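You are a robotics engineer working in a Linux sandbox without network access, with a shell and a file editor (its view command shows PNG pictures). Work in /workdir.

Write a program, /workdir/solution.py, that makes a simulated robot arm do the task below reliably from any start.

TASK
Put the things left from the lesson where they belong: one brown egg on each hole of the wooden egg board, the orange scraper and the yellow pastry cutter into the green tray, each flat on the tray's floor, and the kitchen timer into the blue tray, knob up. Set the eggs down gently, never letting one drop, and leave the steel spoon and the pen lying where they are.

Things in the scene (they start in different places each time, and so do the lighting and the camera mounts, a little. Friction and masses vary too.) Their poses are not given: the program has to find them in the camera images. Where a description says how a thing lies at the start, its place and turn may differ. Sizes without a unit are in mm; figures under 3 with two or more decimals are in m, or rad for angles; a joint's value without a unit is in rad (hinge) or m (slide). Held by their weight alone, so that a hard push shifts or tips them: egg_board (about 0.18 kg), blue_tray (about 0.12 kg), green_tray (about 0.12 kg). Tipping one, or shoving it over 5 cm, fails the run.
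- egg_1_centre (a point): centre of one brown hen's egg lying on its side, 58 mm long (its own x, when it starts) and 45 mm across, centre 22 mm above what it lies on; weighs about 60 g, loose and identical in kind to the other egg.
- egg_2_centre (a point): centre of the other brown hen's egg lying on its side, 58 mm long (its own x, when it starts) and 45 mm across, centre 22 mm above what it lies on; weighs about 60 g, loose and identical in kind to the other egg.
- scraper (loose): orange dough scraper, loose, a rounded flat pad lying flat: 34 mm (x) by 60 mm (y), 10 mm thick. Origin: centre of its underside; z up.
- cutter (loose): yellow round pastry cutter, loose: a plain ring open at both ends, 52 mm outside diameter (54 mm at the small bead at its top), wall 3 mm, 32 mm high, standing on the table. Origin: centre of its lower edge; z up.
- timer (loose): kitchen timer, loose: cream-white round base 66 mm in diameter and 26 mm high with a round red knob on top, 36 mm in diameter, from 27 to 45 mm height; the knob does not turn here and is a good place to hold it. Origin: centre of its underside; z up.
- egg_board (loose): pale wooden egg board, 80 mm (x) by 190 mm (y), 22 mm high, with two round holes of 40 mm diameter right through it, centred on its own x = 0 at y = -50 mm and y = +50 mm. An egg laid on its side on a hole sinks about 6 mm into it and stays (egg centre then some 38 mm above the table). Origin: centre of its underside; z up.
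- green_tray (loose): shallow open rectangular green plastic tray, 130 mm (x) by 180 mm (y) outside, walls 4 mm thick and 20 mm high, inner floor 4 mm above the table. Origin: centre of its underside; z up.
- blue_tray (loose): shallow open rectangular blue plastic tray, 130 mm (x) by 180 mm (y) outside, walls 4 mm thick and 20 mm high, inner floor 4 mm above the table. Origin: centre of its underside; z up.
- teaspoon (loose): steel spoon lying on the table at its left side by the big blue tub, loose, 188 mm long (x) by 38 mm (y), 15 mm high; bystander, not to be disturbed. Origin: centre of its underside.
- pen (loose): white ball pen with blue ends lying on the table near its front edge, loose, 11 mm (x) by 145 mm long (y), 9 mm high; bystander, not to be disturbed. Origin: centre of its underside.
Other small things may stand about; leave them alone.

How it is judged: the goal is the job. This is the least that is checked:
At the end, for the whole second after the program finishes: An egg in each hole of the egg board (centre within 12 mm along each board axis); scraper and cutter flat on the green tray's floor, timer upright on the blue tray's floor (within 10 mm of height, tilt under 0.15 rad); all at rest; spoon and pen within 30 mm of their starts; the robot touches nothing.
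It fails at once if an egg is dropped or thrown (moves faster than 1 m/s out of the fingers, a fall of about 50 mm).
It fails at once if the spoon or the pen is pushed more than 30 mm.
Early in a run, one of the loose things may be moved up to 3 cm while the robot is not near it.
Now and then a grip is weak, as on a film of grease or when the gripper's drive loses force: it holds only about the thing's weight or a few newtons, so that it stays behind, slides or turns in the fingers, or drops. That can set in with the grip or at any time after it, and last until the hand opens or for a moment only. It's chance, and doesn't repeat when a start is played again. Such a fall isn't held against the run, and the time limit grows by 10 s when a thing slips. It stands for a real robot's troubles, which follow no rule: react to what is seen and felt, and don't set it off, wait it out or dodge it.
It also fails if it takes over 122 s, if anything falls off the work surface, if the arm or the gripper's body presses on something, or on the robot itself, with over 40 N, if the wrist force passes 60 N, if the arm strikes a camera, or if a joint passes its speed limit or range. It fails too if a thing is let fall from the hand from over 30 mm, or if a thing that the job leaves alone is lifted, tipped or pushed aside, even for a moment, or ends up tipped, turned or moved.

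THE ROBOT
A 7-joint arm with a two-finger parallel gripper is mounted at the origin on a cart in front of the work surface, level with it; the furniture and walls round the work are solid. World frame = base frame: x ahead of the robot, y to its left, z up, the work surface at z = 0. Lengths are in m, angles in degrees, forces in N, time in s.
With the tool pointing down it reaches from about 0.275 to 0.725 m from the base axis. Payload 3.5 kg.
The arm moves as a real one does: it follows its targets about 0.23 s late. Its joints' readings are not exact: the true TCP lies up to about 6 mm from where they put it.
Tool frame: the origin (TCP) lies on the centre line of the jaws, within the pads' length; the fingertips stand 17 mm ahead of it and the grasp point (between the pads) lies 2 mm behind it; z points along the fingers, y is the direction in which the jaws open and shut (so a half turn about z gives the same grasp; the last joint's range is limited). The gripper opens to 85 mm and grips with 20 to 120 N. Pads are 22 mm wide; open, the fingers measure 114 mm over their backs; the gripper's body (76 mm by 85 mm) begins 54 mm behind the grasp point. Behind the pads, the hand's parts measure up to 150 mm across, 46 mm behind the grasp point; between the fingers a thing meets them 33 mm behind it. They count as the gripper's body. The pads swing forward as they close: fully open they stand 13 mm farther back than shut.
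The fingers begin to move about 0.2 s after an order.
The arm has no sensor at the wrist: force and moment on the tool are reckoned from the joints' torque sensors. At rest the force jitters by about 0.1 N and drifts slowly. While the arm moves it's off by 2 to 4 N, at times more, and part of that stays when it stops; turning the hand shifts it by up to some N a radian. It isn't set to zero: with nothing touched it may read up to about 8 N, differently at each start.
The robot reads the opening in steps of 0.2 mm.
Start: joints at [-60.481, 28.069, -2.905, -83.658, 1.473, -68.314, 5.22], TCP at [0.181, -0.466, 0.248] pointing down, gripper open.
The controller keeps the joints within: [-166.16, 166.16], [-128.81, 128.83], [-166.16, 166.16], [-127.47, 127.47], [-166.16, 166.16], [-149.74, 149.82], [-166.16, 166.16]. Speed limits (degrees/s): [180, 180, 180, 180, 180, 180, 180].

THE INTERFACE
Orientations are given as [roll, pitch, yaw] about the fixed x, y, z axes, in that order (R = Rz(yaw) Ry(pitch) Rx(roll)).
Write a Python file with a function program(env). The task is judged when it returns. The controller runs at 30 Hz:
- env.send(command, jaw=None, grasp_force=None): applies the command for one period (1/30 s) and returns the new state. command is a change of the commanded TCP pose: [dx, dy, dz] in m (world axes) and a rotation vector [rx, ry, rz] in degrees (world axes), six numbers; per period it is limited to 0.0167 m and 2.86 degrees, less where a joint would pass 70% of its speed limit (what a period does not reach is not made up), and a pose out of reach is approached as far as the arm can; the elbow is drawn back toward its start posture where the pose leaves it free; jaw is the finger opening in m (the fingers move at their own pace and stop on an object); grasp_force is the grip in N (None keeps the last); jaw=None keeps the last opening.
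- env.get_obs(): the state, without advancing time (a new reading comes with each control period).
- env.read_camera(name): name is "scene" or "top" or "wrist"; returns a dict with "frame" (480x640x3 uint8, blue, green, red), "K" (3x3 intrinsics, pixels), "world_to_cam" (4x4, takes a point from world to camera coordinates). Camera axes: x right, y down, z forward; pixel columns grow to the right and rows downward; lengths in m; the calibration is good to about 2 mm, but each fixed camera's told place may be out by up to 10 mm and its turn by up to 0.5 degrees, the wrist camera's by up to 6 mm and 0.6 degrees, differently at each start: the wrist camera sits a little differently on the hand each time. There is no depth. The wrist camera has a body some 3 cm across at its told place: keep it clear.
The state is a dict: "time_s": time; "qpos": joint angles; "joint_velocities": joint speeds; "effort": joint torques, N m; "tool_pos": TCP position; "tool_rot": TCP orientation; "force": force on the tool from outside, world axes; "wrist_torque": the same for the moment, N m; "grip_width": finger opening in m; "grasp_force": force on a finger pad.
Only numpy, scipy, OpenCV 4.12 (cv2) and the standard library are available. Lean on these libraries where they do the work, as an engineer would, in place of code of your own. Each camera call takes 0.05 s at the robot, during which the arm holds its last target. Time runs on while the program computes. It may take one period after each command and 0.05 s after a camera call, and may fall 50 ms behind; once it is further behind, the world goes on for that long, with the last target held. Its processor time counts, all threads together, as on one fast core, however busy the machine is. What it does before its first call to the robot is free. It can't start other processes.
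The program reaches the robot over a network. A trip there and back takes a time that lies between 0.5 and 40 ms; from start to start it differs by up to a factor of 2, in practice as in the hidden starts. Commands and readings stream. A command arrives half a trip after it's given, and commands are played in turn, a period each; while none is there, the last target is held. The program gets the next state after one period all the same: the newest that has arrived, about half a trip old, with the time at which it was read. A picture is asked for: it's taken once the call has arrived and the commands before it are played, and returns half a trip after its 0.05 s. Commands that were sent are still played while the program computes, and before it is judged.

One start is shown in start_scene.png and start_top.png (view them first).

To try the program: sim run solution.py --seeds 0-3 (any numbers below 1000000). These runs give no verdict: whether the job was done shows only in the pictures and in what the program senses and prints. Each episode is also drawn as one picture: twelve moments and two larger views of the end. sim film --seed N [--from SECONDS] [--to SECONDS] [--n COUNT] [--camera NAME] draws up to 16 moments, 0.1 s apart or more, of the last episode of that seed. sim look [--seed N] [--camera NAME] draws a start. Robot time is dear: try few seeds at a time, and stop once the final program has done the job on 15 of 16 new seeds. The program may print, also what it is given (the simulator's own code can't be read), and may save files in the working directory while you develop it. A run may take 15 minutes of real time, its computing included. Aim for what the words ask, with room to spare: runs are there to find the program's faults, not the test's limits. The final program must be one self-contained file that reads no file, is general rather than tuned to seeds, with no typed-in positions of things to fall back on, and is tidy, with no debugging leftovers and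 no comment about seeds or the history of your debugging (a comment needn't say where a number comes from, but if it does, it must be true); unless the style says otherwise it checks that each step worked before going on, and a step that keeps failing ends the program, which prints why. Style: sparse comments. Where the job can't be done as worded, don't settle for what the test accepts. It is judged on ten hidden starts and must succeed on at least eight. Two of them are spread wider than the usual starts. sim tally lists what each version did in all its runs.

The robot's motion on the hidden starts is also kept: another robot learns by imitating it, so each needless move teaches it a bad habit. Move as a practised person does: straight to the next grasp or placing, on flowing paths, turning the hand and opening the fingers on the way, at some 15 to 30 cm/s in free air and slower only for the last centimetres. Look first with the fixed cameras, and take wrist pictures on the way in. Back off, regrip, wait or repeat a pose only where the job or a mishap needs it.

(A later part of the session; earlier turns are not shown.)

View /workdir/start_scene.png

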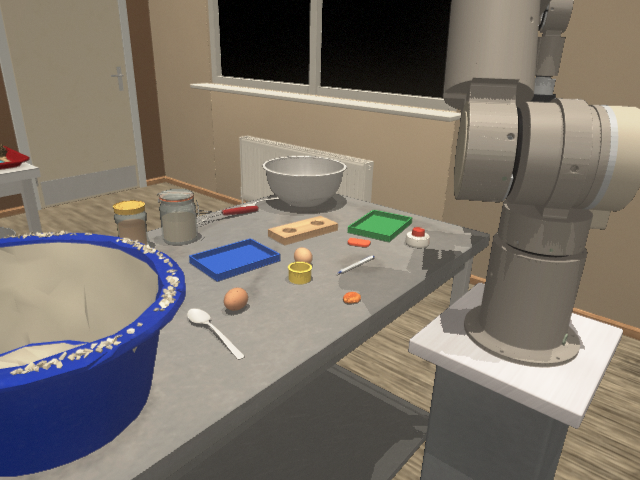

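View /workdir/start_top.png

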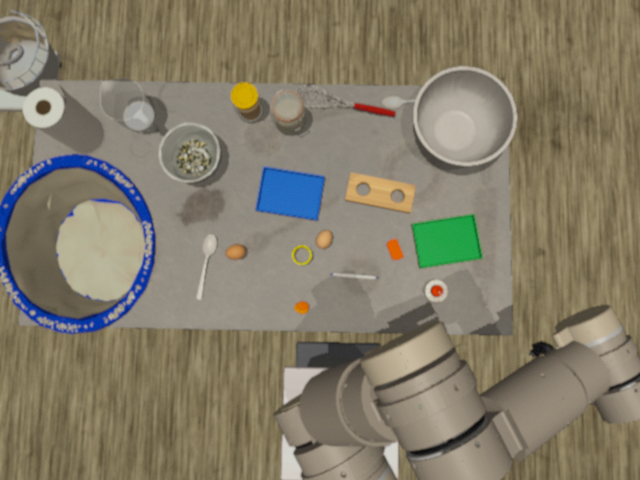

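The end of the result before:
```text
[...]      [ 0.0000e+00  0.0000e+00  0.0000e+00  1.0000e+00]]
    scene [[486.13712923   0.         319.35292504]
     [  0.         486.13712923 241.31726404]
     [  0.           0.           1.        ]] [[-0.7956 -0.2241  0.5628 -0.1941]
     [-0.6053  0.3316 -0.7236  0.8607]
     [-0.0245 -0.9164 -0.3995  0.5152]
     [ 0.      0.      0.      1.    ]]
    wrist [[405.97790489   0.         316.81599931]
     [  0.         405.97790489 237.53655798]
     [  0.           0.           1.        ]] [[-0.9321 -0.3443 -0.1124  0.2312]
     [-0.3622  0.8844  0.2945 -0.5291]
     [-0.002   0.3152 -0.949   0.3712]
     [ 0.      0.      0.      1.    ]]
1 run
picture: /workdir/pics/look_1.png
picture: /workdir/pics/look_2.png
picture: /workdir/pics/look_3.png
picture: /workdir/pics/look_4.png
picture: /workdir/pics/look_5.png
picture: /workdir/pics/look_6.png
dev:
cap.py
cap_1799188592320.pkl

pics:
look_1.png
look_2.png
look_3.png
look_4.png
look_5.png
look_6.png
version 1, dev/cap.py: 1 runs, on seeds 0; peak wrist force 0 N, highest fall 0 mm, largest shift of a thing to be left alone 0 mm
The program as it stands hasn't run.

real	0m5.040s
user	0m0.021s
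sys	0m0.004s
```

```bash
cd /workdir; python3 -c "
import cv2,numpy as np
im=[cv2.imread(f'pics/look_{i}.png') for i in range(1,7)];print(im[0].shape)
im=[cv2.resize(i[60:380,120:560],None,fx=1.8,fy=1.8,interpolation=cv2.INTER_CUBIC) for i in im]
cv2.imwrite('dev/m.png',np.vstack([np.hstack(im[i:i+2]) for i in (0,2,4)]))"
```

View /workdir/dev/m.png

```text
(480, 640, 3)
```

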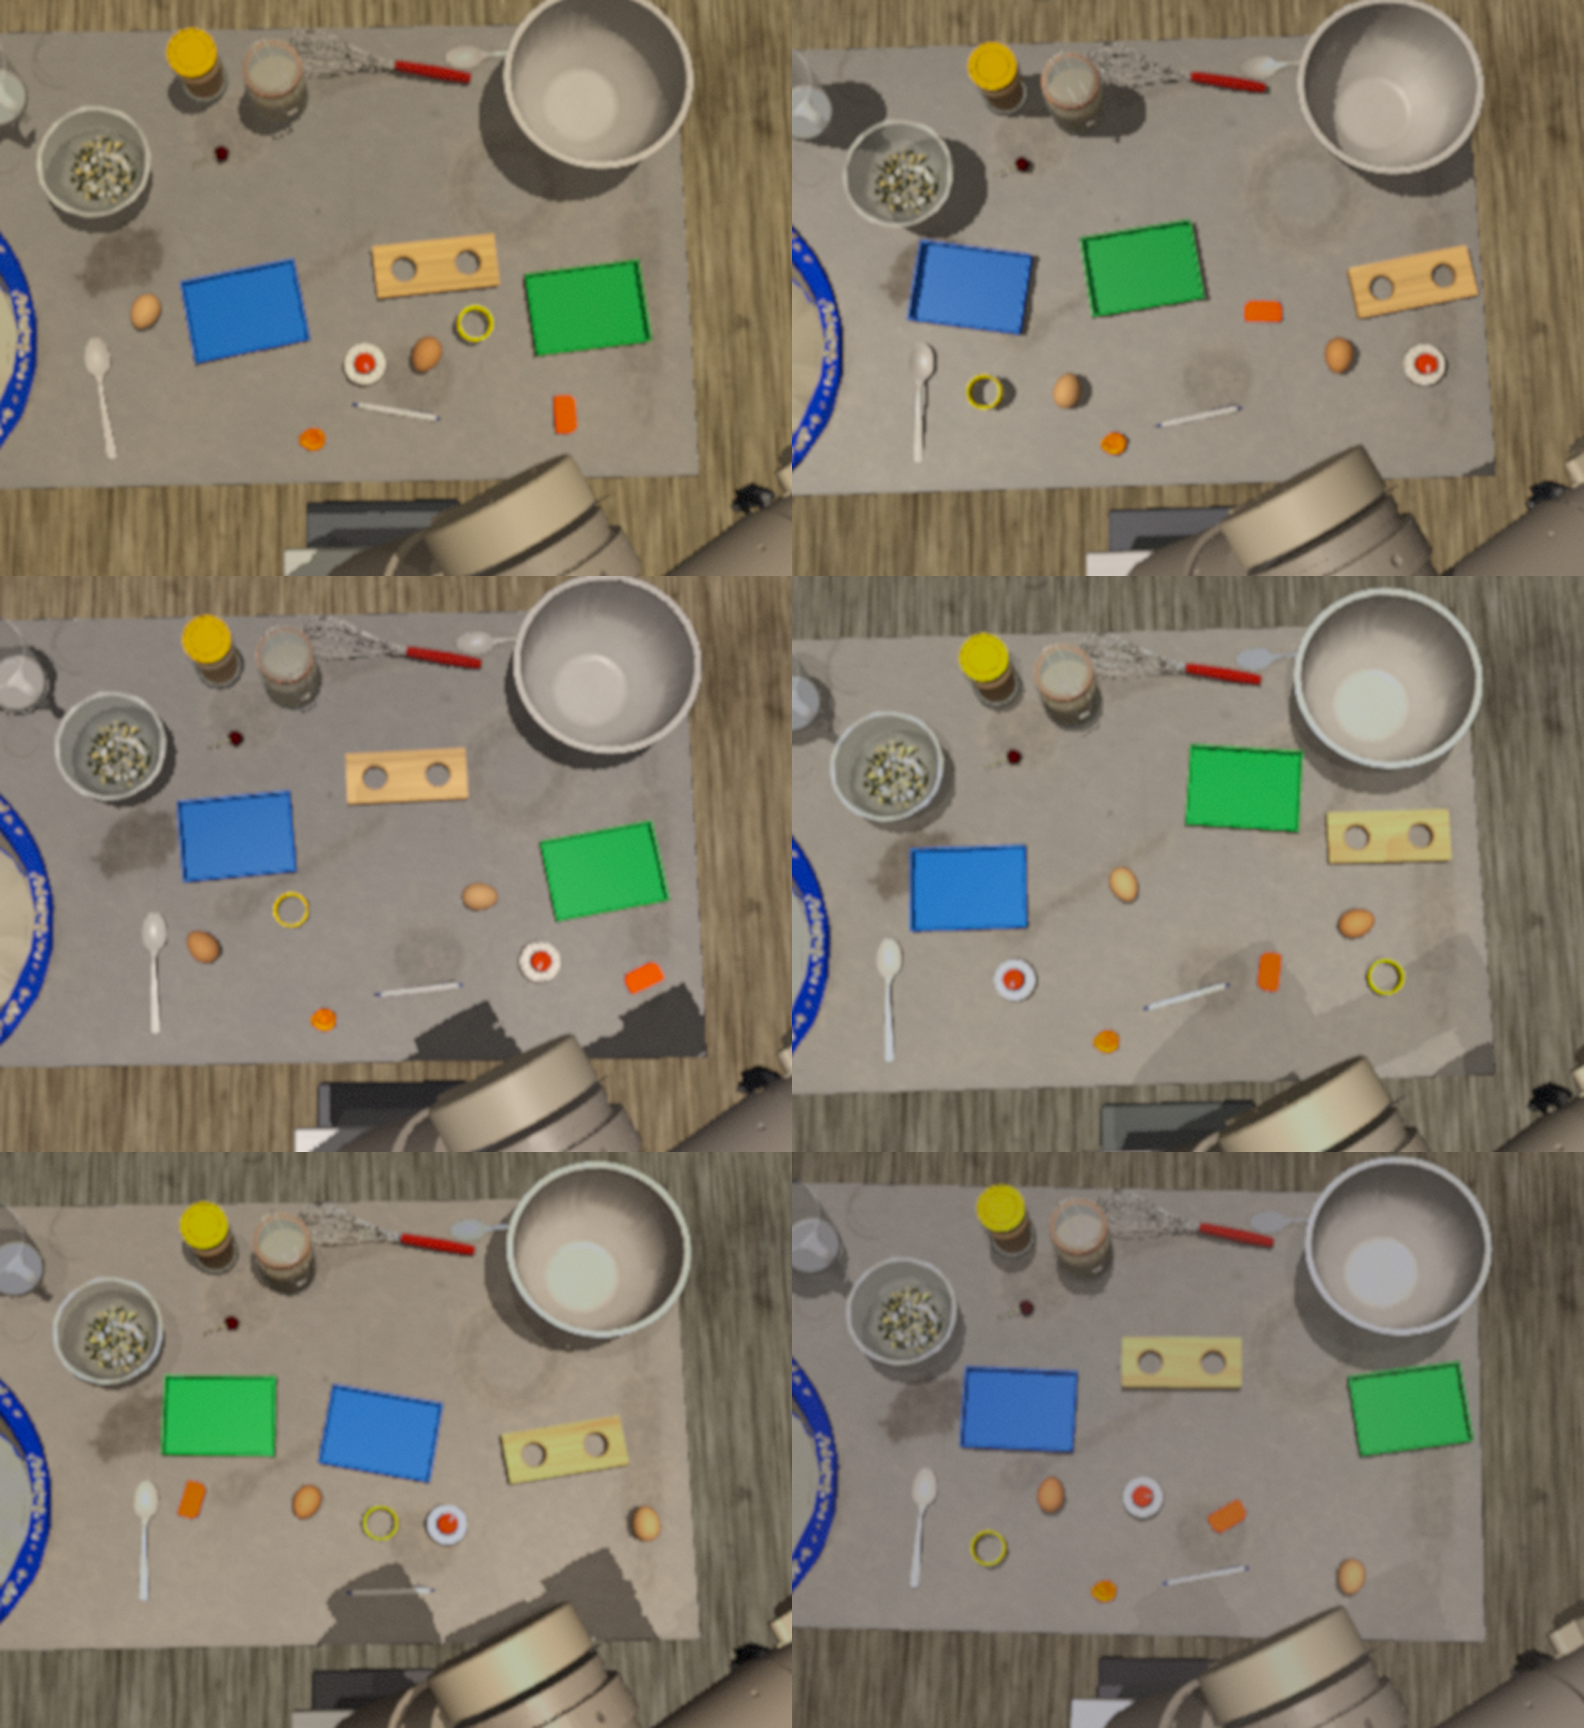

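```bash
cd /workdir; cat > dev/probe.py <<'E'
import numpy as np, cv2, pickle, time
from scipy.spatial.transform import Rotation as Ro
def program(env):
    o=env.get_obs(); log=[]; pics=[]
    P=o['tool_pos'].copy(); R=Ro.from_euler('xyz',o['tool_rot'],degrees=True)
    def snap(n,tag): 
        c=env.read_camera(n); pics.append((tag,n,c,env.get_obs()))
    def go(p,yaw,T,jaw=None,stop=None,every=0):
        nonlocal P,R
        R1=Ro.from_euler('xyz',[180,0,yaw],degrees=True); rv=(R1*R.inv()).as_rotvec(degrees=True); d=np.array(p)-P
        n=int(T*30); s=np.linspace(0,1,n+1); 
        if not stop: s=s*s*(3-2*s)
        f0=env.get_obs()['force'][2]
        for i,k in enumerate(np.diff(s)):
            o=env.send(np.r_[d*k,rv*k],jaw=jaw); P=P+d*k; R=Ro.from_rotvec(rv*k,degrees=True)*R; log.append((P.copy(),o))
            if stop and o['force'][2]-f0>stop: return
            if every and i%every==every-1: snap('wrist','mv')
    for n in('top','scene','wrist'): snap(n,'start')
    go([.45,-.25,.2],-30,1.6,every=12); go(P,-30,.6); snap('wrist','a'); snap('top','a')
    go([.5,0,.13],0,1.4); go(P,0,.6); snap('wrist','b'); snap('top','b')
    for j in (.06,.034,0):
        go(P,0,1.,jaw=j); snap('wrist','j%g'%j)
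    go([.42,.16,.13],0,1); go([.42,.16,.035],0,1); go(P,0,.5); snap('wrist','low')
    go([.42,.16,.005],0,3,stop=5); go(P,0,.6);snap('wrist','touch'); go(P+[0,0,.008],0,2,stop=99); go([.42,.16,.1],0,1)
    pickle.dump((log,pics),open('/workdir/dev/probe.pkl','wb'))
E
sim run dev/probe.py --seeds 0-0; cat > dev/v.py <<'E'
import pickle,cv2,numpy as np
np.set_printoptions(precision=4,suppress=True,linewidth=200)
from scipy.spatial.transform import Rotation as Ro
log,pics=pickle.load(open('dev/probe.pkl','rb'))
ims=[]
for t,n,c,o in pics:
    if n=='wrist':
        T=np.eye(4);T[:3,:3]=Ro.from_euler('xyz',o['tool_rot'],degrees=True).as_matrix();T[:3,3]=o['tool_pos']
        M=np.linalg.inv(c['world_to_cam']@T);print(t,o['time_s'],M[:3,3],Ro.from_matrix(M[:3,:3]).as_euler('xyz',degrees=True),o['grip_width'],c.keys())
    ims.append(c['frame'])
ims=[ims[i] for i in (2,4,7,8,9,10,12,13,15)]
cv2.imwrite('dev/m.png',np.vstack([np.hstack(ims[i:i+3]) for i in (0,3,6)]))
for P,o in log[::3]: print('%.2f'%o['time_s'],P,o['tool_pos'],o['force'].round(1),o['grip_width'],round(o['grasp_force'],1))
E
python3 dev/v.py
```

View /workdir/dev/m.png

```text
seed 0: ran (18.12 s)
  peaks (forces smoothed over 0.04 s; joint_speed as a share of its limit): {'wrist_N': 49.51, 'joint_speed': 0.19}
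seed 0 drawn, picture: /workdir/pics/film_2_0.png
1 run
start 0.2333 [ 0.079  -0.0235 -0.1256] [-17.9884  -0.0503  90.014 ] 0.085324 dict_keys(['frame', 'K', 'world_to_cam'])
mv 0.7167 [ 0.0811 -0.0151 -0.1266] [-17.9981  -0.0491  90.8533] 0.085324 dict_keys(['frame', 'K', 'world_to_cam'])
mv 1.2 [ 0.0805 -0.0067 -0.1275] [-18.0092  -0.0431  91.6535] 0.085324 dict_keys(['frame', 'K', 'world_to_cam'])
mv 1.6833 [ 0.0779 -0.0073 -0.1283] [-17.8793  -0.0579  91.6352] 0.085324 dict_keys(['frame', 'K', 'world_to_cam'])
mv 2.1667 [ 0.0771 -0.0166 -0.1266] [-18.0132  -0.0369  90.7123] 0.085324 dict_keys(['frame', 'K', 'world_to_cam'])
a 2.85 [ 0.079  -0.0234 -0.1257] [-17.986   -0.0446  90.0188] 0.085324 dict_keys(['frame', 'K', 'world_to_cam'])
b 5.0167 [ 0.0789 -0.0233 -0.1256] [-17.9999  -0.0445  90.0253] 0.085324 dict_keys(['frame', 'K', 'world_to_cam'])
j0.06 6.1833 [ 0.079  -0.0235 -0.1256] [-17.9882  -0.0495  90.0162] 0.059926 dict_keys(['frame', 'K', 'world_to_cam'])
j0.034 7.2667 [ 0.079  -0.0235 -0.1256] [-17.9885  -0.0494  90.0165] 0.03403 dict_keys(['frame', 'K', 'world_to_cam'])
j0 8.35 [ 0.079  -0.0235 -0.1256] [-17.988   -0.0494  90.0165] 0.0 dict_keys(['frame', 'K', 'world_to_cam'])
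low 10.9333 [ 0.0792 -0.0236 -0.1258] [-17.9713  -0.0703  90.0163] 0.0 dict_keys(['frame', 'K', 'world_to_cam'])
touch 13.7833 [ 0.079  -0.0235 -0.1256] [-17.9905  -0.0486  90.016 ] 0.0 dict_keys(['frame', 'K', 'world_to_cam'])
0.27 [ 0.1808 -0.4629  0.246 ] [ 0.1804 -0.4632  0.2461] [ 2.6  3.3 -5.8] 0.085324 0.0
0.37 [ 0.1858 -0.459   0.2451] [ 0.1805 -0.4632  0.2461] [ 2.5  3.2 -5.9] 0.085324 0.0
0.47 [ 0.196  -0.4509  0.2434] [ 0.1806 -0.4631  0.2463] [ 1.4  3.  -6.4] 0.085324 0.0
0.57 [ 0.2107 -0.4393  0.2409] [ 0.1848 -0.4619  0.2468] [ 1.5  2.7 -6.6] 0.085324 0.0
0.75 [ 0.2291 -0.4247  0.2377] [ 0.2026 -0.4483  0.2442] [ 1.1  3.9 -6.9] 0.085324 0.0
0.85 [ 0.2504 -0.4079  0.2341] [ 0.2156 -0.4387  0.2425] [ 2.5  3.9 -5.4] 0.085324 0.0
0.95 [ 0.2737 -0.3894  0.2301] [ 0.2252 -0.4312  0.2409] [-0.3  1.9 -5.9] 0.085324 0.0
1.05 [ 0.2984 -0.3699  0.2259] [ 0.2423 -0.4181  0.2379] [ 0.   3.2 -6.9] 0.085324 0.0
1.23 [ 0.3237 -0.3499  0.2216] [ 0.2827 -0.3867  0.2312] [-0.2  2.3 -7. ] 0.085324 0.0
1.33 [ 0.3486 -0.3302  0.2173] [ 0.3028 -0.3706  0.2279] [-0.3  4.4 -6.1] 0.085324 0.0
1.43 [ 0.3725 -0.3113  0.2132] [ 0.3171 -0.3589  0.2255] [-2.4  3.3 -6.4] 0.085324 0.0
1.53 [ 0.3946 -0.2938  0.2095] [ 0.3383 -0.343   0.2233] [-3.3  2.9 -5.7] 0.085324 0.0
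1.72 [ 0.414  -0.2785  0.2061] [ 0.378  -0.3095  0.2153] [-2.2  3.6 -7.5] 0.085324 0.0
1.82 [ 0.43   -0.2658  0.2034] [ 0.3955 -0.2951  0.2121] [-0.9  3.6 -6.9] 0.085324 0.0
1.92 [ 0.4418 -0.2565  0.2014] [ 0.4072 -0.2867  0.2102] [-2.8  2.7 -7. ] 0.085324 0.0
2.02 [ 0.4486 -0.2511  0.2002] [ 0.4218 -0.2759  0.2075] [-4.   3.9 -7.1] 0.085324 0.0
2.20 [ 0.45 -0.25  0.2 ] [ 0.4425 -0.2598  0.2034] [-3.4  4.1 -7. ] 0.085324 0.0
2.30 [ 0.45 -0.25  0.2 ] [ 0.4468 -0.256   0.2026] [-5.2  3.9 -6.7] 0.085324 0.0
2.40 [ 0.45 -0.25  0.2 ] [ 0.449  -0.2542  0.2024] [-4.7  3.2 -7.7] 0.085324 0.0
2.50 [ 0.45 -0.25  0.2 ] [ 0.45   -0.2538  0.2024] [-4.4  2.8 -7.6] 0.085324 0.0
2.60 [ 0.45 -0.25  0.2 ] [ 0.4499 -0.2539  0.2025] [-4.1  2.8 -7.4] 0.085324 0.0
2.70 [ 0.45 -0.25  0.2 ] [ 0.45   -0.2535  0.2024] [-4.   2.8 -7.5] 0.085324 0.0
2.97 [ 0.4501 -0.2496  0.1999] [ 0.4502 -0.2532  0.2022] [-3.8  2.6 -7.3] 0.085324 0.0
3.07 [ 0.4513 -0.2436  0.1982] [ 0.4503 -0.2531  0.2022] [-3.5  2.6 -7.4] 0.085324 0.0
3.17 [ 0.4537 -0.2315  0.1948] [ 0.4502 -0.2524  0.2021] [-3.4  1.9 -7.8] 0.085324 0.0
3.27 [ 0.4572 -0.2142  0.19  ] [ 0.4522 -0.2487  0.2016] [-3.4  1.3 -5.3] 0.085324 0.0
3.37 [ 0.4614 -0.193   0.184 ] [ 0.4536 -0.2387  0.1973] [-4.5  0.2 -6.6] 0.085324 0.0
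3.47 [ 0.4662 -0.1688  0.1773] [ 0.4562 -0.2237  0.193 ] [-5.6  3.1 -5.2] 0.085324 0.0
3.57 [ 0.4714 -0.1428  0.17  ] [ 0.4602 -0.2051  0.1883] [-4.9  1.4 -6.3] 0.085324 0.0
3.67 [ 0.4768 -0.1161  0.1625] [ 0.4643 -0.1834  0.1823] [-5.1  1.7 -6. ] 0.085324 0.0
3.77 [ 0.4821 -0.0897  0.1551] [ 0.4694 -0.1589  0.1755] [-4.7  0.4 -6.3] 0.085324 0.0
3.87 [ 0.487  -0.0648  0.1481] [ 0.4751 -0.1332  0.1696] [-5.9  1.  -6.5] 0.085324 0.0
3.97 [ 0.4915 -0.0425  0.1419] [ 0.4805 -0.1072  0.1627] [-5.9  1.1 -6.9] 0.085324 0.0
4.07 [ 0.4952 -0.0238  0.1367] [ 0.4854 -0.082   0.1556] [-6.   1.6 -6.4] 0.085324 0.0
4.17 [ 0.498  -0.0098  0.1327] [ 0.4899 -0.0587  0.1491] [-6.2  1.7 -6.9] 0.085324 0.0
4.27 [ 0.4997 -0.0016  0.1305] [ 0.4937 -0.0383  0.1433] [-5.2 -0.2 -7.3] 0.085324 0.0
4.37 [0.5  0.   0.13] [ 0.4962 -0.0221  0.1385] [-7.3 -0.3 -8. ] 0.085324 0.0
4.47 [0.5  0.   0.13] [ 0.497  -0.0115  0.1346] [-6.  -0.3 -6.2] 0.085324 0.0
4.57 [0.5  0.   0.13] [ 0.4988 -0.0056  0.133 ] [-6.2 -0.1 -6.1] 0.085324 0.0
4.67 [0.5  0.   0.13] [ 0.4999 -0.0049  0.1328] [-7.3 -0.8 -6.2] 0.085324 0.0
4.77 [0.5  0.   0.13] [ 0.5    -0.0044  0.1326] [-7.3 -0.7 -6.2] 0.085324 0.0
4.87 [0.5  0.   0.13] [ 0.5002 -0.0038  0.1324] [-7.4 -0.9 -6.2] 0.085324 0.0
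5.13 [0.5  0.   0.13] [ 0.5007 -0.0032  0.1323] [-7.5 -0.9 -6.4] 0.085324 0.0
5.23 [0.5  0.   0.13] [ 0.5006 -0.0031  0.1322] [-7.4 -0.9 -6.1] 0.085324 0.0
5.33 [0.5  0.   0.13] [ 0.5004 -0.003   0.1322] [-7.3 -0.8 -6.4] 0.085324 0.0
5.43 [0.5  0.   0.13] [ 0.5004 -0.003   0.1323] [-7.2 -0.9 -6.4] 0.073206 0.0
5.53 [0.5  0.   0.13] [ 0.5003 -0.003   0.1322] [-7.2 -1.  -6.5] 0.060424 0.0
5.63 [0.5  0.   0.13] [ 0.5003 -0.003   0.1322] [-7.3 -0.9 -6.4] 0.059926 0.0
5.73 [0.5  0.   0.13] [ 0.5003 -0.003   0.1322] [-7.1 -1.  -6.3] 0.059926 0.0
5.83 [0.5  0.   0.13] [ 0.5003 -0.003   0.1322] [-7.2 -0.9 -6.5] 0.059926 0.0
5.93 [0.5  0.   0.13] [ 0.5003 -0.003   0.1322] [-7.1 -0.8 -6.5] 0.059926 0.0
6.03 [0.5  0.   0.13] [ 0.5003 -0.003   0.1322] [-7.1 -0.9 -6.5] 0.059926 0.0
6.22 [0.5  0.   0.13] [ 0.5003 -0.003   0.1322] [-7.1 -0.9 -6.5] 0.059926 0.0
6.32 [0.5  0.   0.13] [ 0.5003 -0.003   0.1322] [-7.  -0.8 -6.5] 0.059926 0.0
6.42 [0.5  0.   0.13] [ 0.5002 -0.003   0.1322] [-7.1 -0.8 -6.5] 0.059926 0.0
6.52 [0.5  0.   0.13] [ 0.5003 -0.003   0.1322] [-7.  -0.9 -6.6] 0.046812 0.0
6.62 [0.5  0.   0.13] [ 0.5003 -0.003   0.1322] [-7.1 -0.7 -6.4] 0.034196 0.0
6.72 [0.5  0.   0.13] [ 0.5003 -0.003   0.1322] [-7.1 -0.7 -6.4] 0.03403 0.0
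6.82 [0.5  0.   0.13] [ 0.5003 -0.003   0.1322] [-7.1 -0.7 -6.5] 0.03403 0.0
6.92 [0.5  0.   0.13] [ 0.5003 -0.003   0.1322] [-7.2 -0.7 -6.4] 0.03403 0.0
7.02 [0.5  0.   0.13] [ 0.5003 -0.003   0.1322] [-7.2 -0.7 -6.5] 0.03403 0.0
7.12 [0.5  0.   0.13] [ 0.5003 -0.003   0.1322] [-7.1 -0.7 -6.4] 0.03403 0.0
7.30 [0.5  0.   0.13] [ 0.5003 -0.003   0.1322] [-7.1 -0.6 -6.5] 0.03403 0.0
7.40 [0.5  0.   0.13] [ 0.5003 -0.003   0.1322] [-7.1 -0.7 -6.4] 0.03403 0.0
7.50 [0.5  0.   0.13] [ 0.5002 -0.003   0.1322] [-6.9 -0.7 -6.4] 0.03403 0.0
7.60 [0.5  0.   0.13] [ 0.5003 -0.003   0.1322] [-6.8 -0.6 -6.6] 0.02075 0.0
7.70 [0.5  0.   0.13] [ 0.5003 -0.003   0.1322] [-6.8 -0.6 -6.5] 0.005644 0.0
7.80 [0.5  0.   0.13] [ 0.5003 -0.003   0.1322] [-6.7 -0.4 -6.5] 0.0 0.0
7.90 [0.5  0.   0.13] [ 0.5003 -0.003   0.1322] [-6.7 -0.4 -6.5] 0.0 0.0
8.00 [0.5  0.   0.13] [ 0.5003 -0.003   0.1322] [-6.7 -0.4 -6.5] 0.0 0.0
8.10 [0.5  0.   0.13] [ 0.5003 -0.003   0.1322] [-6.6 -0.4 -6.5] 0.0 0.0
8.20 [0.5  0.   0.13] [ 0.5003 -0.003   0.1322] [-6.6 -0.5 -6.5] 0.0 0.0
8.38 [0.4997 0.0005 0.13  ] [ 0.5003 -0.003   0.1322] [-6.7 -0.4 -6.5] 0.0 0.0
8.48 [0.4961 0.0078 0.13  ] [ 0.5003 -0.003   0.1322] [-6.6 -0.5 -6.5] 0.0 0.0
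8.58 [0.489  0.0221 0.13  ] [ 0.5    -0.0023  0.1323] [-6.5 -1.  -6.8] 0.0 0.0
8.68 [0.4793 0.0415 0.13  ] [0.4977 0.0029 0.1317] [-6.  -1.4 -7. ] 0.0 0.0
8.78 [0.468  0.0641 0.13  ] [0.4916 0.0143 0.1313] [-5.2 -1.4 -6.3] 0.0 0.0
8.88 [0.456 0.088 0.13 ] [0.4837 0.0309 0.1317] [-5.7 -0.2 -7. ] 0.0 0.0
8.98 [0.4444 0.1112 0.13  ] [0.474  0.0513 0.1319] [-6.1 -1.6 -5.9] 0.0 0.0
9.08 [0.434  0.1319 0.13  ] [0.4631 0.0739 0.132 ] [-7.  -1.2 -6.4] 0.0 0.0
9.18 [0.4259 0.1481 0.13  ] [0.4518 0.0968 0.1322] [-5.9 -0.6 -5.3] 0.0 0.0
9.28 [0.421 0.158 0.13 ] [0.4412 0.118  0.1322] [-5.9 -0.3 -5.2] 0.0 0.0
9.38 [0.42   0.16   0.1297] [0.4321 0.1358 0.1323] [-5.6  0.5 -7.9] 0.0 0.0
9.48 [0.42   0.16   0.1254] [0.4256 0.1482 0.1323] [-5.3 -0.5 -7.6] 0.0 0.0
9.58 [0.42   0.16   0.1169] [0.4227 0.1539 0.1319] [-6.6 -0.6 -6.5] 0.0 0.0
9.68 [0.42   0.16   0.1054] [0.4225 0.1558 0.1301] [-6.3 -1.8 -5.4] 0.0 0.0
9.78 [0.42   0.16   0.0919] [0.4218 0.1564 0.123 ] [-6.5 -1.5 -5.3] 0.0 0.0
9.88 [0.42   0.16   0.0778] [0.4211 0.1565 0.1125] [-6.6 -0.6 -4.7] 0.0 0.0
9.98 [0.42  0.16  0.064] [0.4208 0.1563 0.1002] [-6.5 -1.4 -5.1] 0.0 0.0
10.08 [0.42   0.16   0.0517] [0.4207 0.1561 0.087 ] [-6.3  1.6 -5.4] 0.0 0.0
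10.18 [0.42  0.16  0.042] [0.4205 0.1562 0.0735] [-5.6  0.2 -5.7] 0.0 0.0
10.28 [0.42   0.16   0.0362] [0.4203 0.1563 0.0608] [-5.6 -1.  -6.1] 0.0 0.0
10.38 [0.42  0.16  0.035] [0.42   0.1565 0.0502] [-6.8  0.3 -5.8] 0.0 0.0
10.48 [0.42  0.16  0.035] [0.4199 0.1567 0.0431] [-6.2  1.7 -6.4] 0.0 0.0
10.58 [0.42  0.16  0.035] [0.4201 0.1569 0.0397] [-6.5  0.9 -5.8] 0.0 0.0
10.68 [0.42  0.16  0.035] [0.4203 0.1573 0.0384] [-5.9  0.4 -5.4] 0.0 0.0
10.78 [0.42  0.16  0.035] [0.4201 0.1574 0.0377] [-6.3  0.8 -5. ] 0.0 0.0
10.97 [0.42   0.16   0.0347] [0.4194 0.1564 0.0372] [-6.1  1.1 -5.4] 0.0 0.0
11.07 [0.42   0.16   0.0337] [0.4196 0.1565 0.0371] [-6.2  1.  -5.7] 0.0 0.0
11.17 [0.42   0.16   0.0327] [0.4199 0.1568 0.0369] [-6.8  0.5 -6.1] 0.0 0.0
11.27 [0.42   0.16   0.0317] [0.4201 0.1569 0.0362] [-7.3  0.4 -6.2] 0.0 0.0
11.37 [0.42   0.16   0.0307] [0.4201 0.1569 0.0353] [-7.6  0.3 -6.3] 0.0 0.0
11.47 [0.42   0.16   0.0297] [0.4201 0.157  0.0343] [-7.4  0.4 -6.6] 0.0 0.0
11.57 [0.42   0.16   0.0287] [0.4202 0.157  0.0334] [-7.   0.8 -6.5] 0.0 0.0
11.67 [0.42   0.16   0.0277] [0.4202 0.157  0.0324] [-7.1  0.7 -6.1] 0.0 0.0
11.77 [0.42   0.16   0.0267] [0.4202 0.157  0.0314] [-6.7  0.5 -6.1] 0.0 0.0
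11.87 [0.42   0.16   0.0257] [0.4202 0.157  0.0304] [-6.4  0.5 -6.6] 0.0 0.0
11.97 [0.42   0.16   0.0247] [0.4203 0.157  0.0294] [-5.6  0.7 -6.5] 0.0 0.0
12.07 [0.42   0.16   0.0237] [0.4203 0.157  0.0284] [-5.5  0.1 -6.7] 0.0 0.0
12.17 [0.42   0.16   0.0227] [0.4203 0.157  0.0274] [-5.7  0.3 -6.6] 0.0 0.0
12.27 [0.42   0.16   0.0217] [0.4203 0.157  0.0264] [-6.4  0.7 -6.5] 0.0 0.0
12.37 [0.42   0.16   0.0207] [0.4203 0.157  0.0254] [-6.4  1.  -5.7] 0.0 0.0
12.47 [0.42   0.16   0.0197] [0.4203 0.157  0.0244] [-6.3  0.9 -6.1] 0.0 0.0
12.57 [0.42   0.16   0.0187] [0.4203 0.157  0.0234] [-5.8  1.  -5.9] 0.0 0.0
12.67 [0.42   0.16   0.0177] [0.4203 0.157  0.0224] [-5.8  1.  -6.1] 0.0 0.0
12.77 [0.42   0.16   0.0167] [0.4203 0.157  0.0214] [-5.5  1.5 -5.8] 0.0 0.0
12.87 [0.42   0.16   0.0157] [0.4203 0.157  0.0204] [-5.4  1.  -5.6] 0.0 0.0
12.97 [0.42   0.16   0.0147] [0.4203 0.157  0.0194] [-5.4  0.4 -5.4] 0.0 0.0
13.07 [0.42   0.16   0.0137] [0.4203 0.157  0.0184] [-4.9  0.6 -5.2] 0.0 0.0
13.17 [0.42   0.16   0.0133] [0.4203 0.157  0.0181] [-9.7  1.4 13.2] 0.0 9.2
13.27 [0.42   0.16   0.0133] [0.4203 0.157  0.018 ] [-13.8   2.5  28.8] 0.0 17.1
13.37 [0.42   0.16   0.0133] [0.4203 0.157  0.0179] [-16.    2.9  36.2] 0.0 20.8
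13.47 [0.42   0.16   0.0133] [0.4203 0.157  0.0179] [-16.9   3.   39.1] 0.0 22.3
13.57 [0.42   0.16   0.0133] [0.4203 0.157  0.0179] [-17.5   3.   40.6] 0.0 22.9
13.67 [0.42   0.16   0.0133] [0.4203 0.157  0.0179] [-17.7   3.   41.3] 0.0 23.4
13.85 [0.42   0.16   0.0136] [0.4204 0.157  0.0179] [-18.3   2.9  42.3] 0.0 23.8
13.95 [0.42  0.16  0.014] [0.4203 0.157  0.0179] [-18.6   2.9  42.1] 0.0 23.7
14.05 [0.42   0.16   0.0144] [0.4203 0.157  0.0179] [-18.4   2.8  39.8] 0.0 22.6
14.15 [0.42   0.16   0.0148] [0.4203 0.157  0.0179] [-18.1   2.6  37.1] 0.0 21.2
14.25 [0.42   0.16   0.0152] [0.4203 0.157  0.018 ] [-16.5   2.5  32.3] 0.0 18.8
14.35 [0.42   0.16   0.0156] [0.4203 0.157  0.018 ] [-15.2   2.2  27.6] 0.0 16.5
14.45 [0.42  0.16  0.016] [0.4203 0.157  0.018 ] [-13.8   2.   22.9] 0.0 14.1
14.55 [0.42   0.16   0.0164] [0.4203 0.157  0.018 ] [-12.5   1.8  18.3] 0.0 11.8
14.65 [0.42   0.16   0.0168] [0.4203 0.157  0.0181] [-11.    1.7  13.5] 0.0 9.5
14.75 [0.42   0.16   0.0172] [0.4203 0.157  0.0181] [-9.7  1.6  9. ] 0.0 7.3
14.85 [0.42   0.16   0.0176] [0.4203 0.157  0.0181] [-8.2  1.4  4.7] 0.0 5.1
14.95 [0.42  0.16  0.018] [0.4203 0.157  0.0181] [-6.9  1.4  0.3] 0.0 2.9
15.05 [0.42   0.16   0.0184] [0.4202 0.1569 0.0182] [-5.7  0.2 -5.4] 0.0 0.0
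15.15 [0.42   0.16   0.0188] [0.4199 0.1567 0.0189] [-6.5  0.1 -5.7] 0.0 0.0
15.25 [0.42   0.16   0.0192] [0.42   0.1567 0.0197] [-6.3 -0.1 -5.7] 0.0 0.0
15.35 [0.42   0.16   0.0196] [0.4203 0.1569 0.0205] [-6.2 -0.4 -6.3] 0.0 0.0
15.45 [0.42 0.16 0.02] [0.4203 0.157  0.0211] [-6.4 -0.3 -6.7] 0.0 0.0
15.55 [0.42   0.16   0.0204] [0.4203 0.157  0.0215] [-6.7 -0.8 -7. ] 0.0 0.0
15.65 [0.42   0.16   0.0208] [0.4203 0.157  0.022 ] [-5.9 -0.6 -7.1] 0.0 0.0
15.75 [0.42   0.16   0.0212] [0.4203 0.157  0.0224] [-5.6 -0.4 -7.1] 0.0 0.0
15.85 [0.42   0.16   0.0223] [0.4203 0.157  0.0228] [-6.2 -0.2 -7.2] 0.0 0.0
15.95 [0.42   0.16   0.0272] [0.4202 0.157  0.0232] [-6.1  0.4 -7.3] 0.0 0.0
16.05 [0.42   0.16   0.0351] [0.42   0.1569 0.0243] [-6.3  0.3 -7.5] 0.0 0.0
16.15 [0.42   0.16   0.0453] [0.4197 0.1569 0.0279] [-6.6  0.4 -8.3] 0.0 0.0
16.25 [0.42   0.16   0.0567] [0.4197 0.1572 0.0344] [-6.6  0.1 -6.5] 0.0 0.0
16.35 [0.42   0.16   0.0685] [0.4201 0.1571 0.0434] [-8.4 -0.3 -6.5] 0.0 0.0
16.45 [0.42   0.16   0.0796] [0.4203 0.1572 0.0539] [-5.3  0.4 -8. ] 0.0 0.0
16.55 [0.42   0.16   0.0891] [0.4205 0.1572 0.0651] [-5.3  1.2 -7.7] 0.0 0.0
16.65 [0.42   0.16   0.0962] [0.4206 0.1572 0.0761] [-6.7  1.5 -7.9] 0.0 0.0
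16.75 [0.42   0.16   0.0997] [0.4206 0.1572 0.0859] [-6.9  1.  -7.9] 0.0 0.0
```

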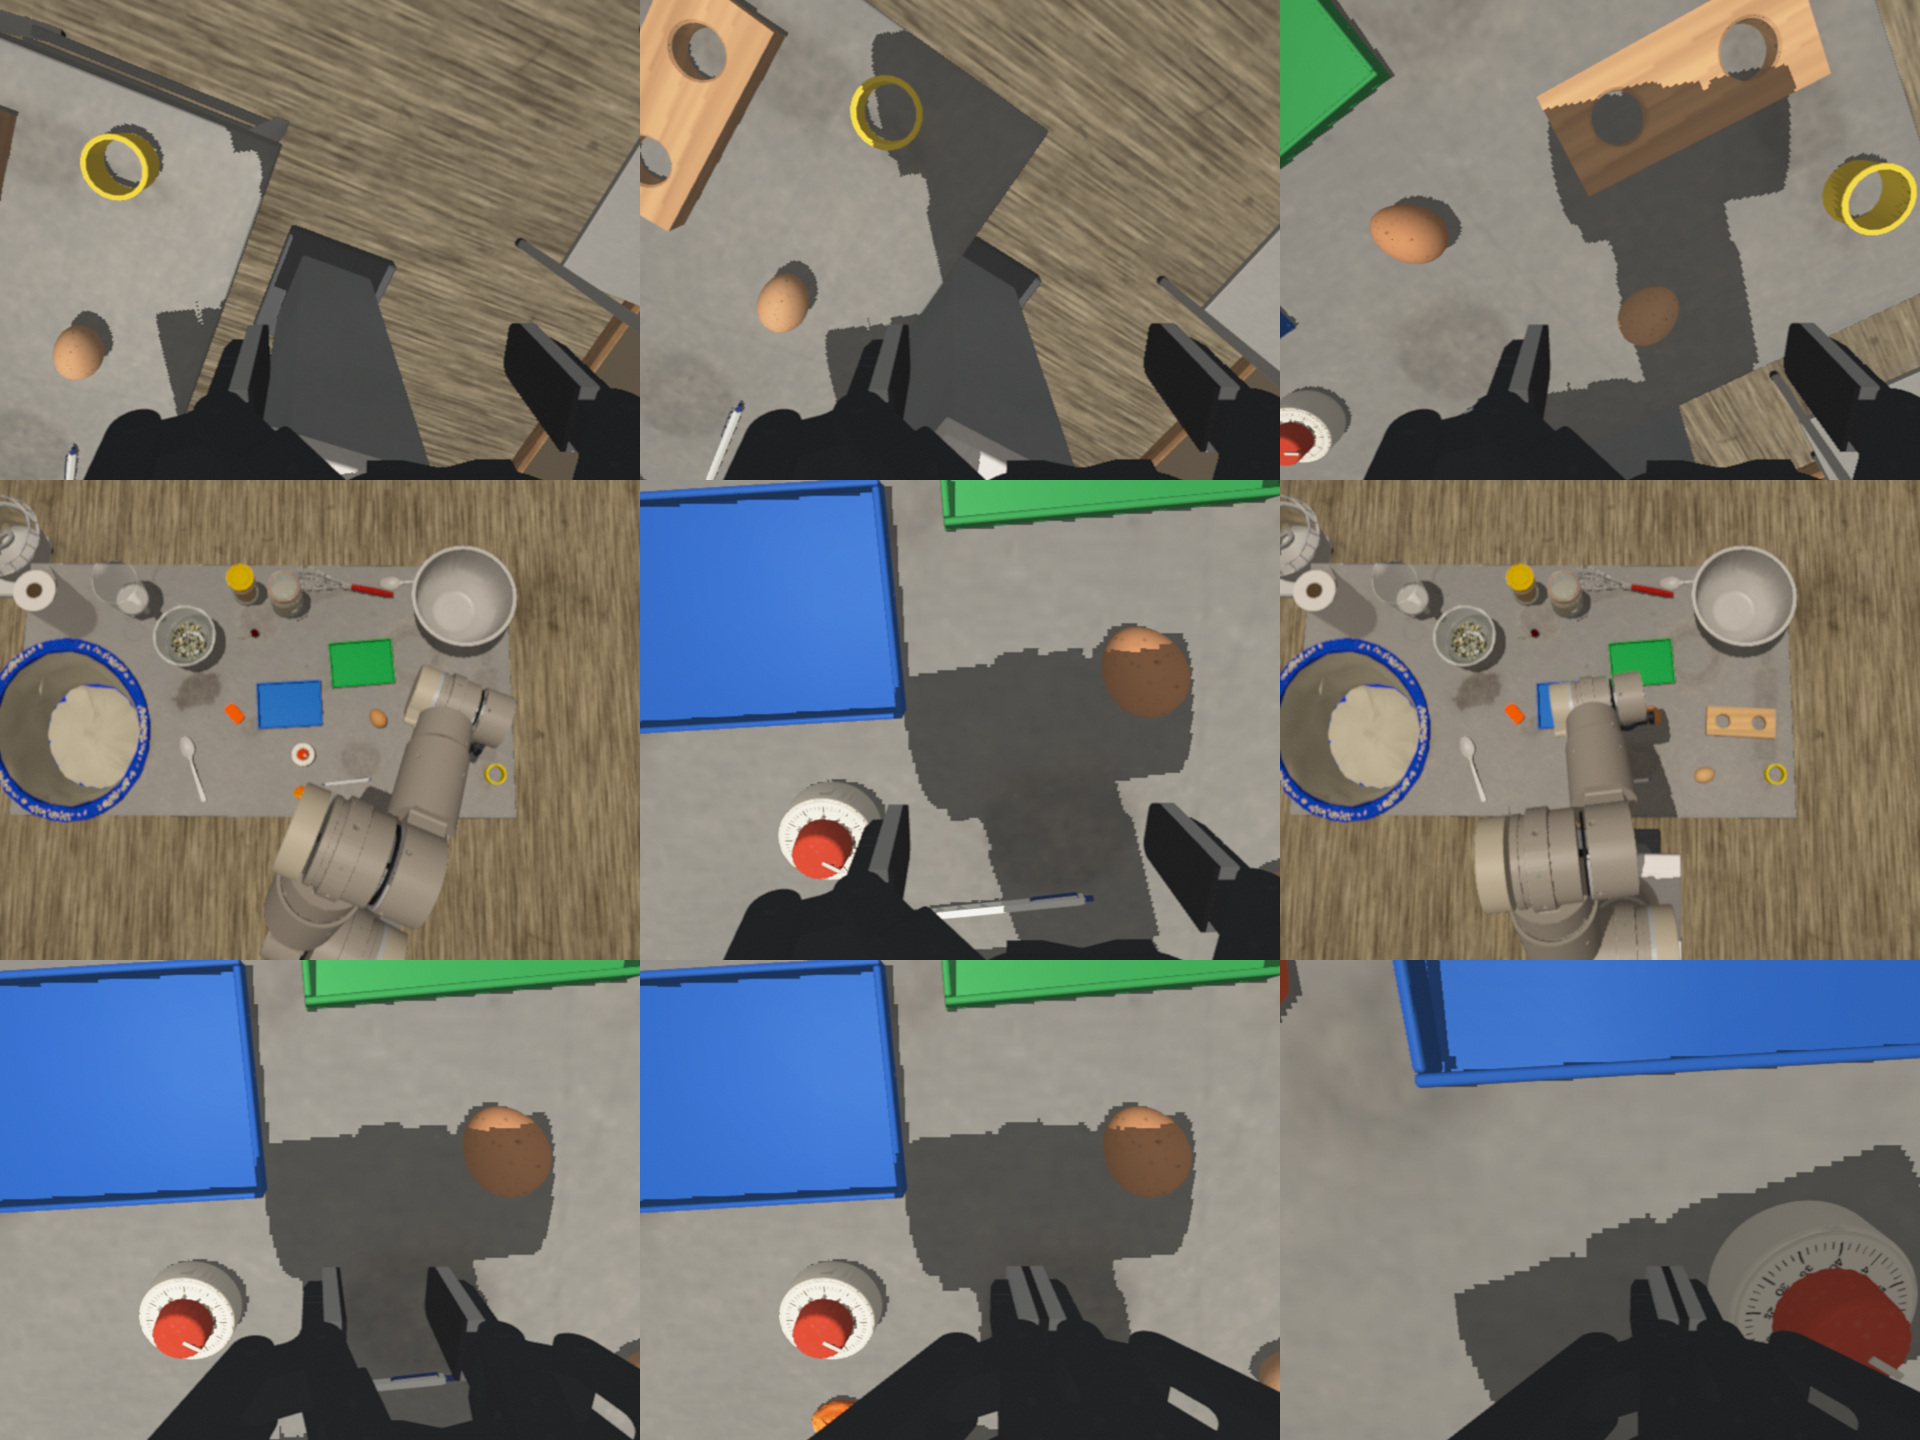

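```bash
cd /workdir; mkdir -p dev/look; time (for s in $(seq 0 47); do sim look --seed $s --camera top >/dev/null; mv pics/look_$s.png dev/look/top_$s.png; done; for s in $(seq 0 23); do sim look --seed $s --camera wrist >/dev/null; mv pics/look_$s.png dev/look/wrist_$s.png; done); python3 -c "
import cv2,numpy as np
im=[cv2.imread(f'dev/look/top_{i}.png')[90:360,140:540] for i in range(7,37)]
cv2.imwrite('dev/m.png',np.vstack([np.hstack(im[i:i+5]) for i in range(0,30,5)]))
im=[cv2.resize(cv2.imread(f'dev/look/wrist_{i}.png'),(480,360)) for i in range(1,17)]
cv2.imwrite('dev/m2.png',np.vstack([np.hstack(im[i:i+4]) for i in range(0,16,4)]))"
```

View /workdir/dev/m.png

View /workdir/dev/m2.png

```text
mv: cannot stat 'pics/look_0.png': No such file or directory
mv: cannot stat 'pics/look_0.png': No such file or directory
mv: cannot stat 'pics/look_1.png': No such file or directory
mv: cannot stat 'pics/look_2.png': No such file or directory
mv: cannot stat 'pics/look_3.png': No such file or directory
mv: cannot stat 'pics/look_4.png': No such file or directory
mv: cannot stat 'pics/look_5.png': No such file or directory
mv: cannot stat 'pics/look_6.png': No such file or directory
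mv: cannot stat 'pics/look_7.png': No such file or directory
mv: cannot stat 'pics/look_8.png': No such file or directory
mv: cannot stat 'pics/look_9.png': No such file or directory
mv: cannot stat 'pics/look_10.png': No such file or directory
mv: cannot stat 'pics/look_11.png': No such file or directory
mv: cannot stat 'pics/look_12.png': No such file or directory
mv: cannot stat 'pics/look_13.png': No such file or directory
mv: cannot stat 'pics/look_14.png': No such file or directory
mv: cannot stat 'pics/look_15.png': No such file or directory
mv: cannot stat 'pics/look_16.png': No such file or directory
mv: cannot stat 'pics/look_17.png': No such file or directory
mv: cannot stat 'pics/look_18.png': No such file or directory
mv: cannot stat 'pics/look_19.png': No such file or directory
mv: cannot stat 'pics/look_20.png': No such file or directory
mv: cannot stat 'pics/look_21.png': No such file or directory
mv: cannot stat 'pics/look_22.png': No such file or directory
mv: cannot stat 'pics/look_23.png': No such file or directory

real	2m21.746s
user	0m1.670s
sys	0m0.409s
[ WARN:0@0.361] global loadsave.cpp:275 findDecoder imread_('dev/look/wrist_1.png'): can't open/read file: check file path/integrity
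Traceback (most recent call last):
  File "<string>", line 5, in <module>
    im=[cv2.resize(cv2.imread(f'dev/look/wrist_{i}.png'),(480,360)) for i in range(1,17)]
        ~~~~~~~~~~^^^^^^^^^^^^^^^^^^^^^^^^^^^^^^^^^^^^^^^^^^^^^^^^^
cv2.error: OpenCV(4.12.0) /io/opencv/modules/imgproc/src/resize.cpp:4208: error: (-215:Assertion failed) !ssize.empty() in function 'resize'
```

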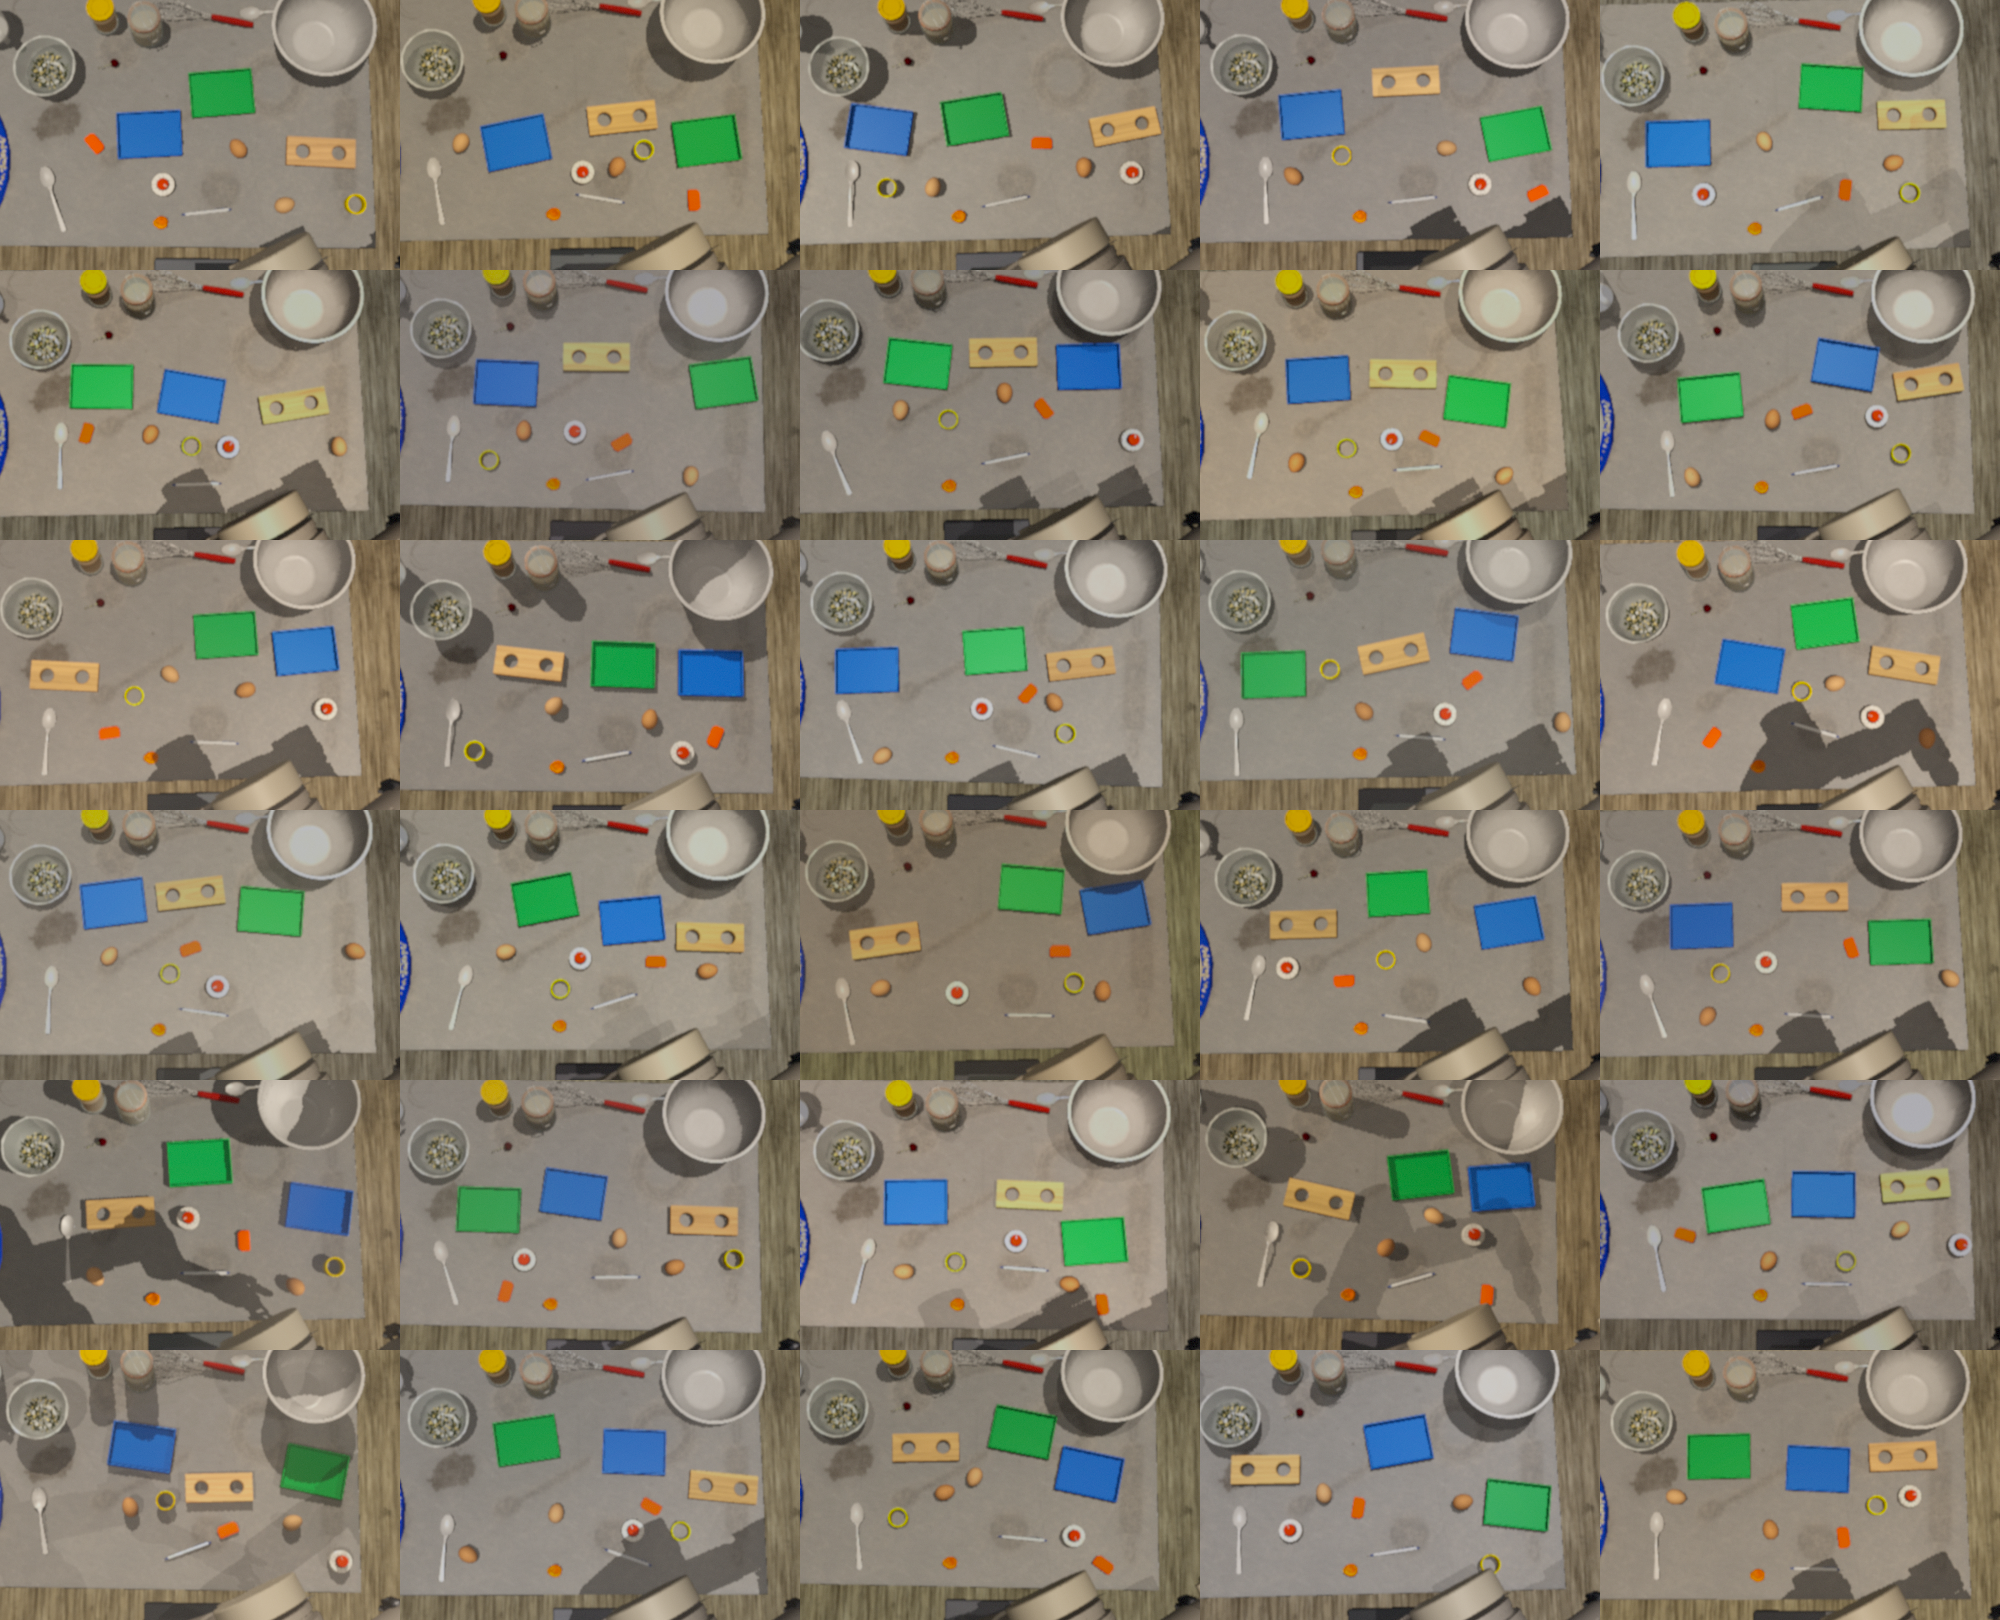

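```text
The path /workdir/dev/m2.png does not exist. Please provide a valid path.
```

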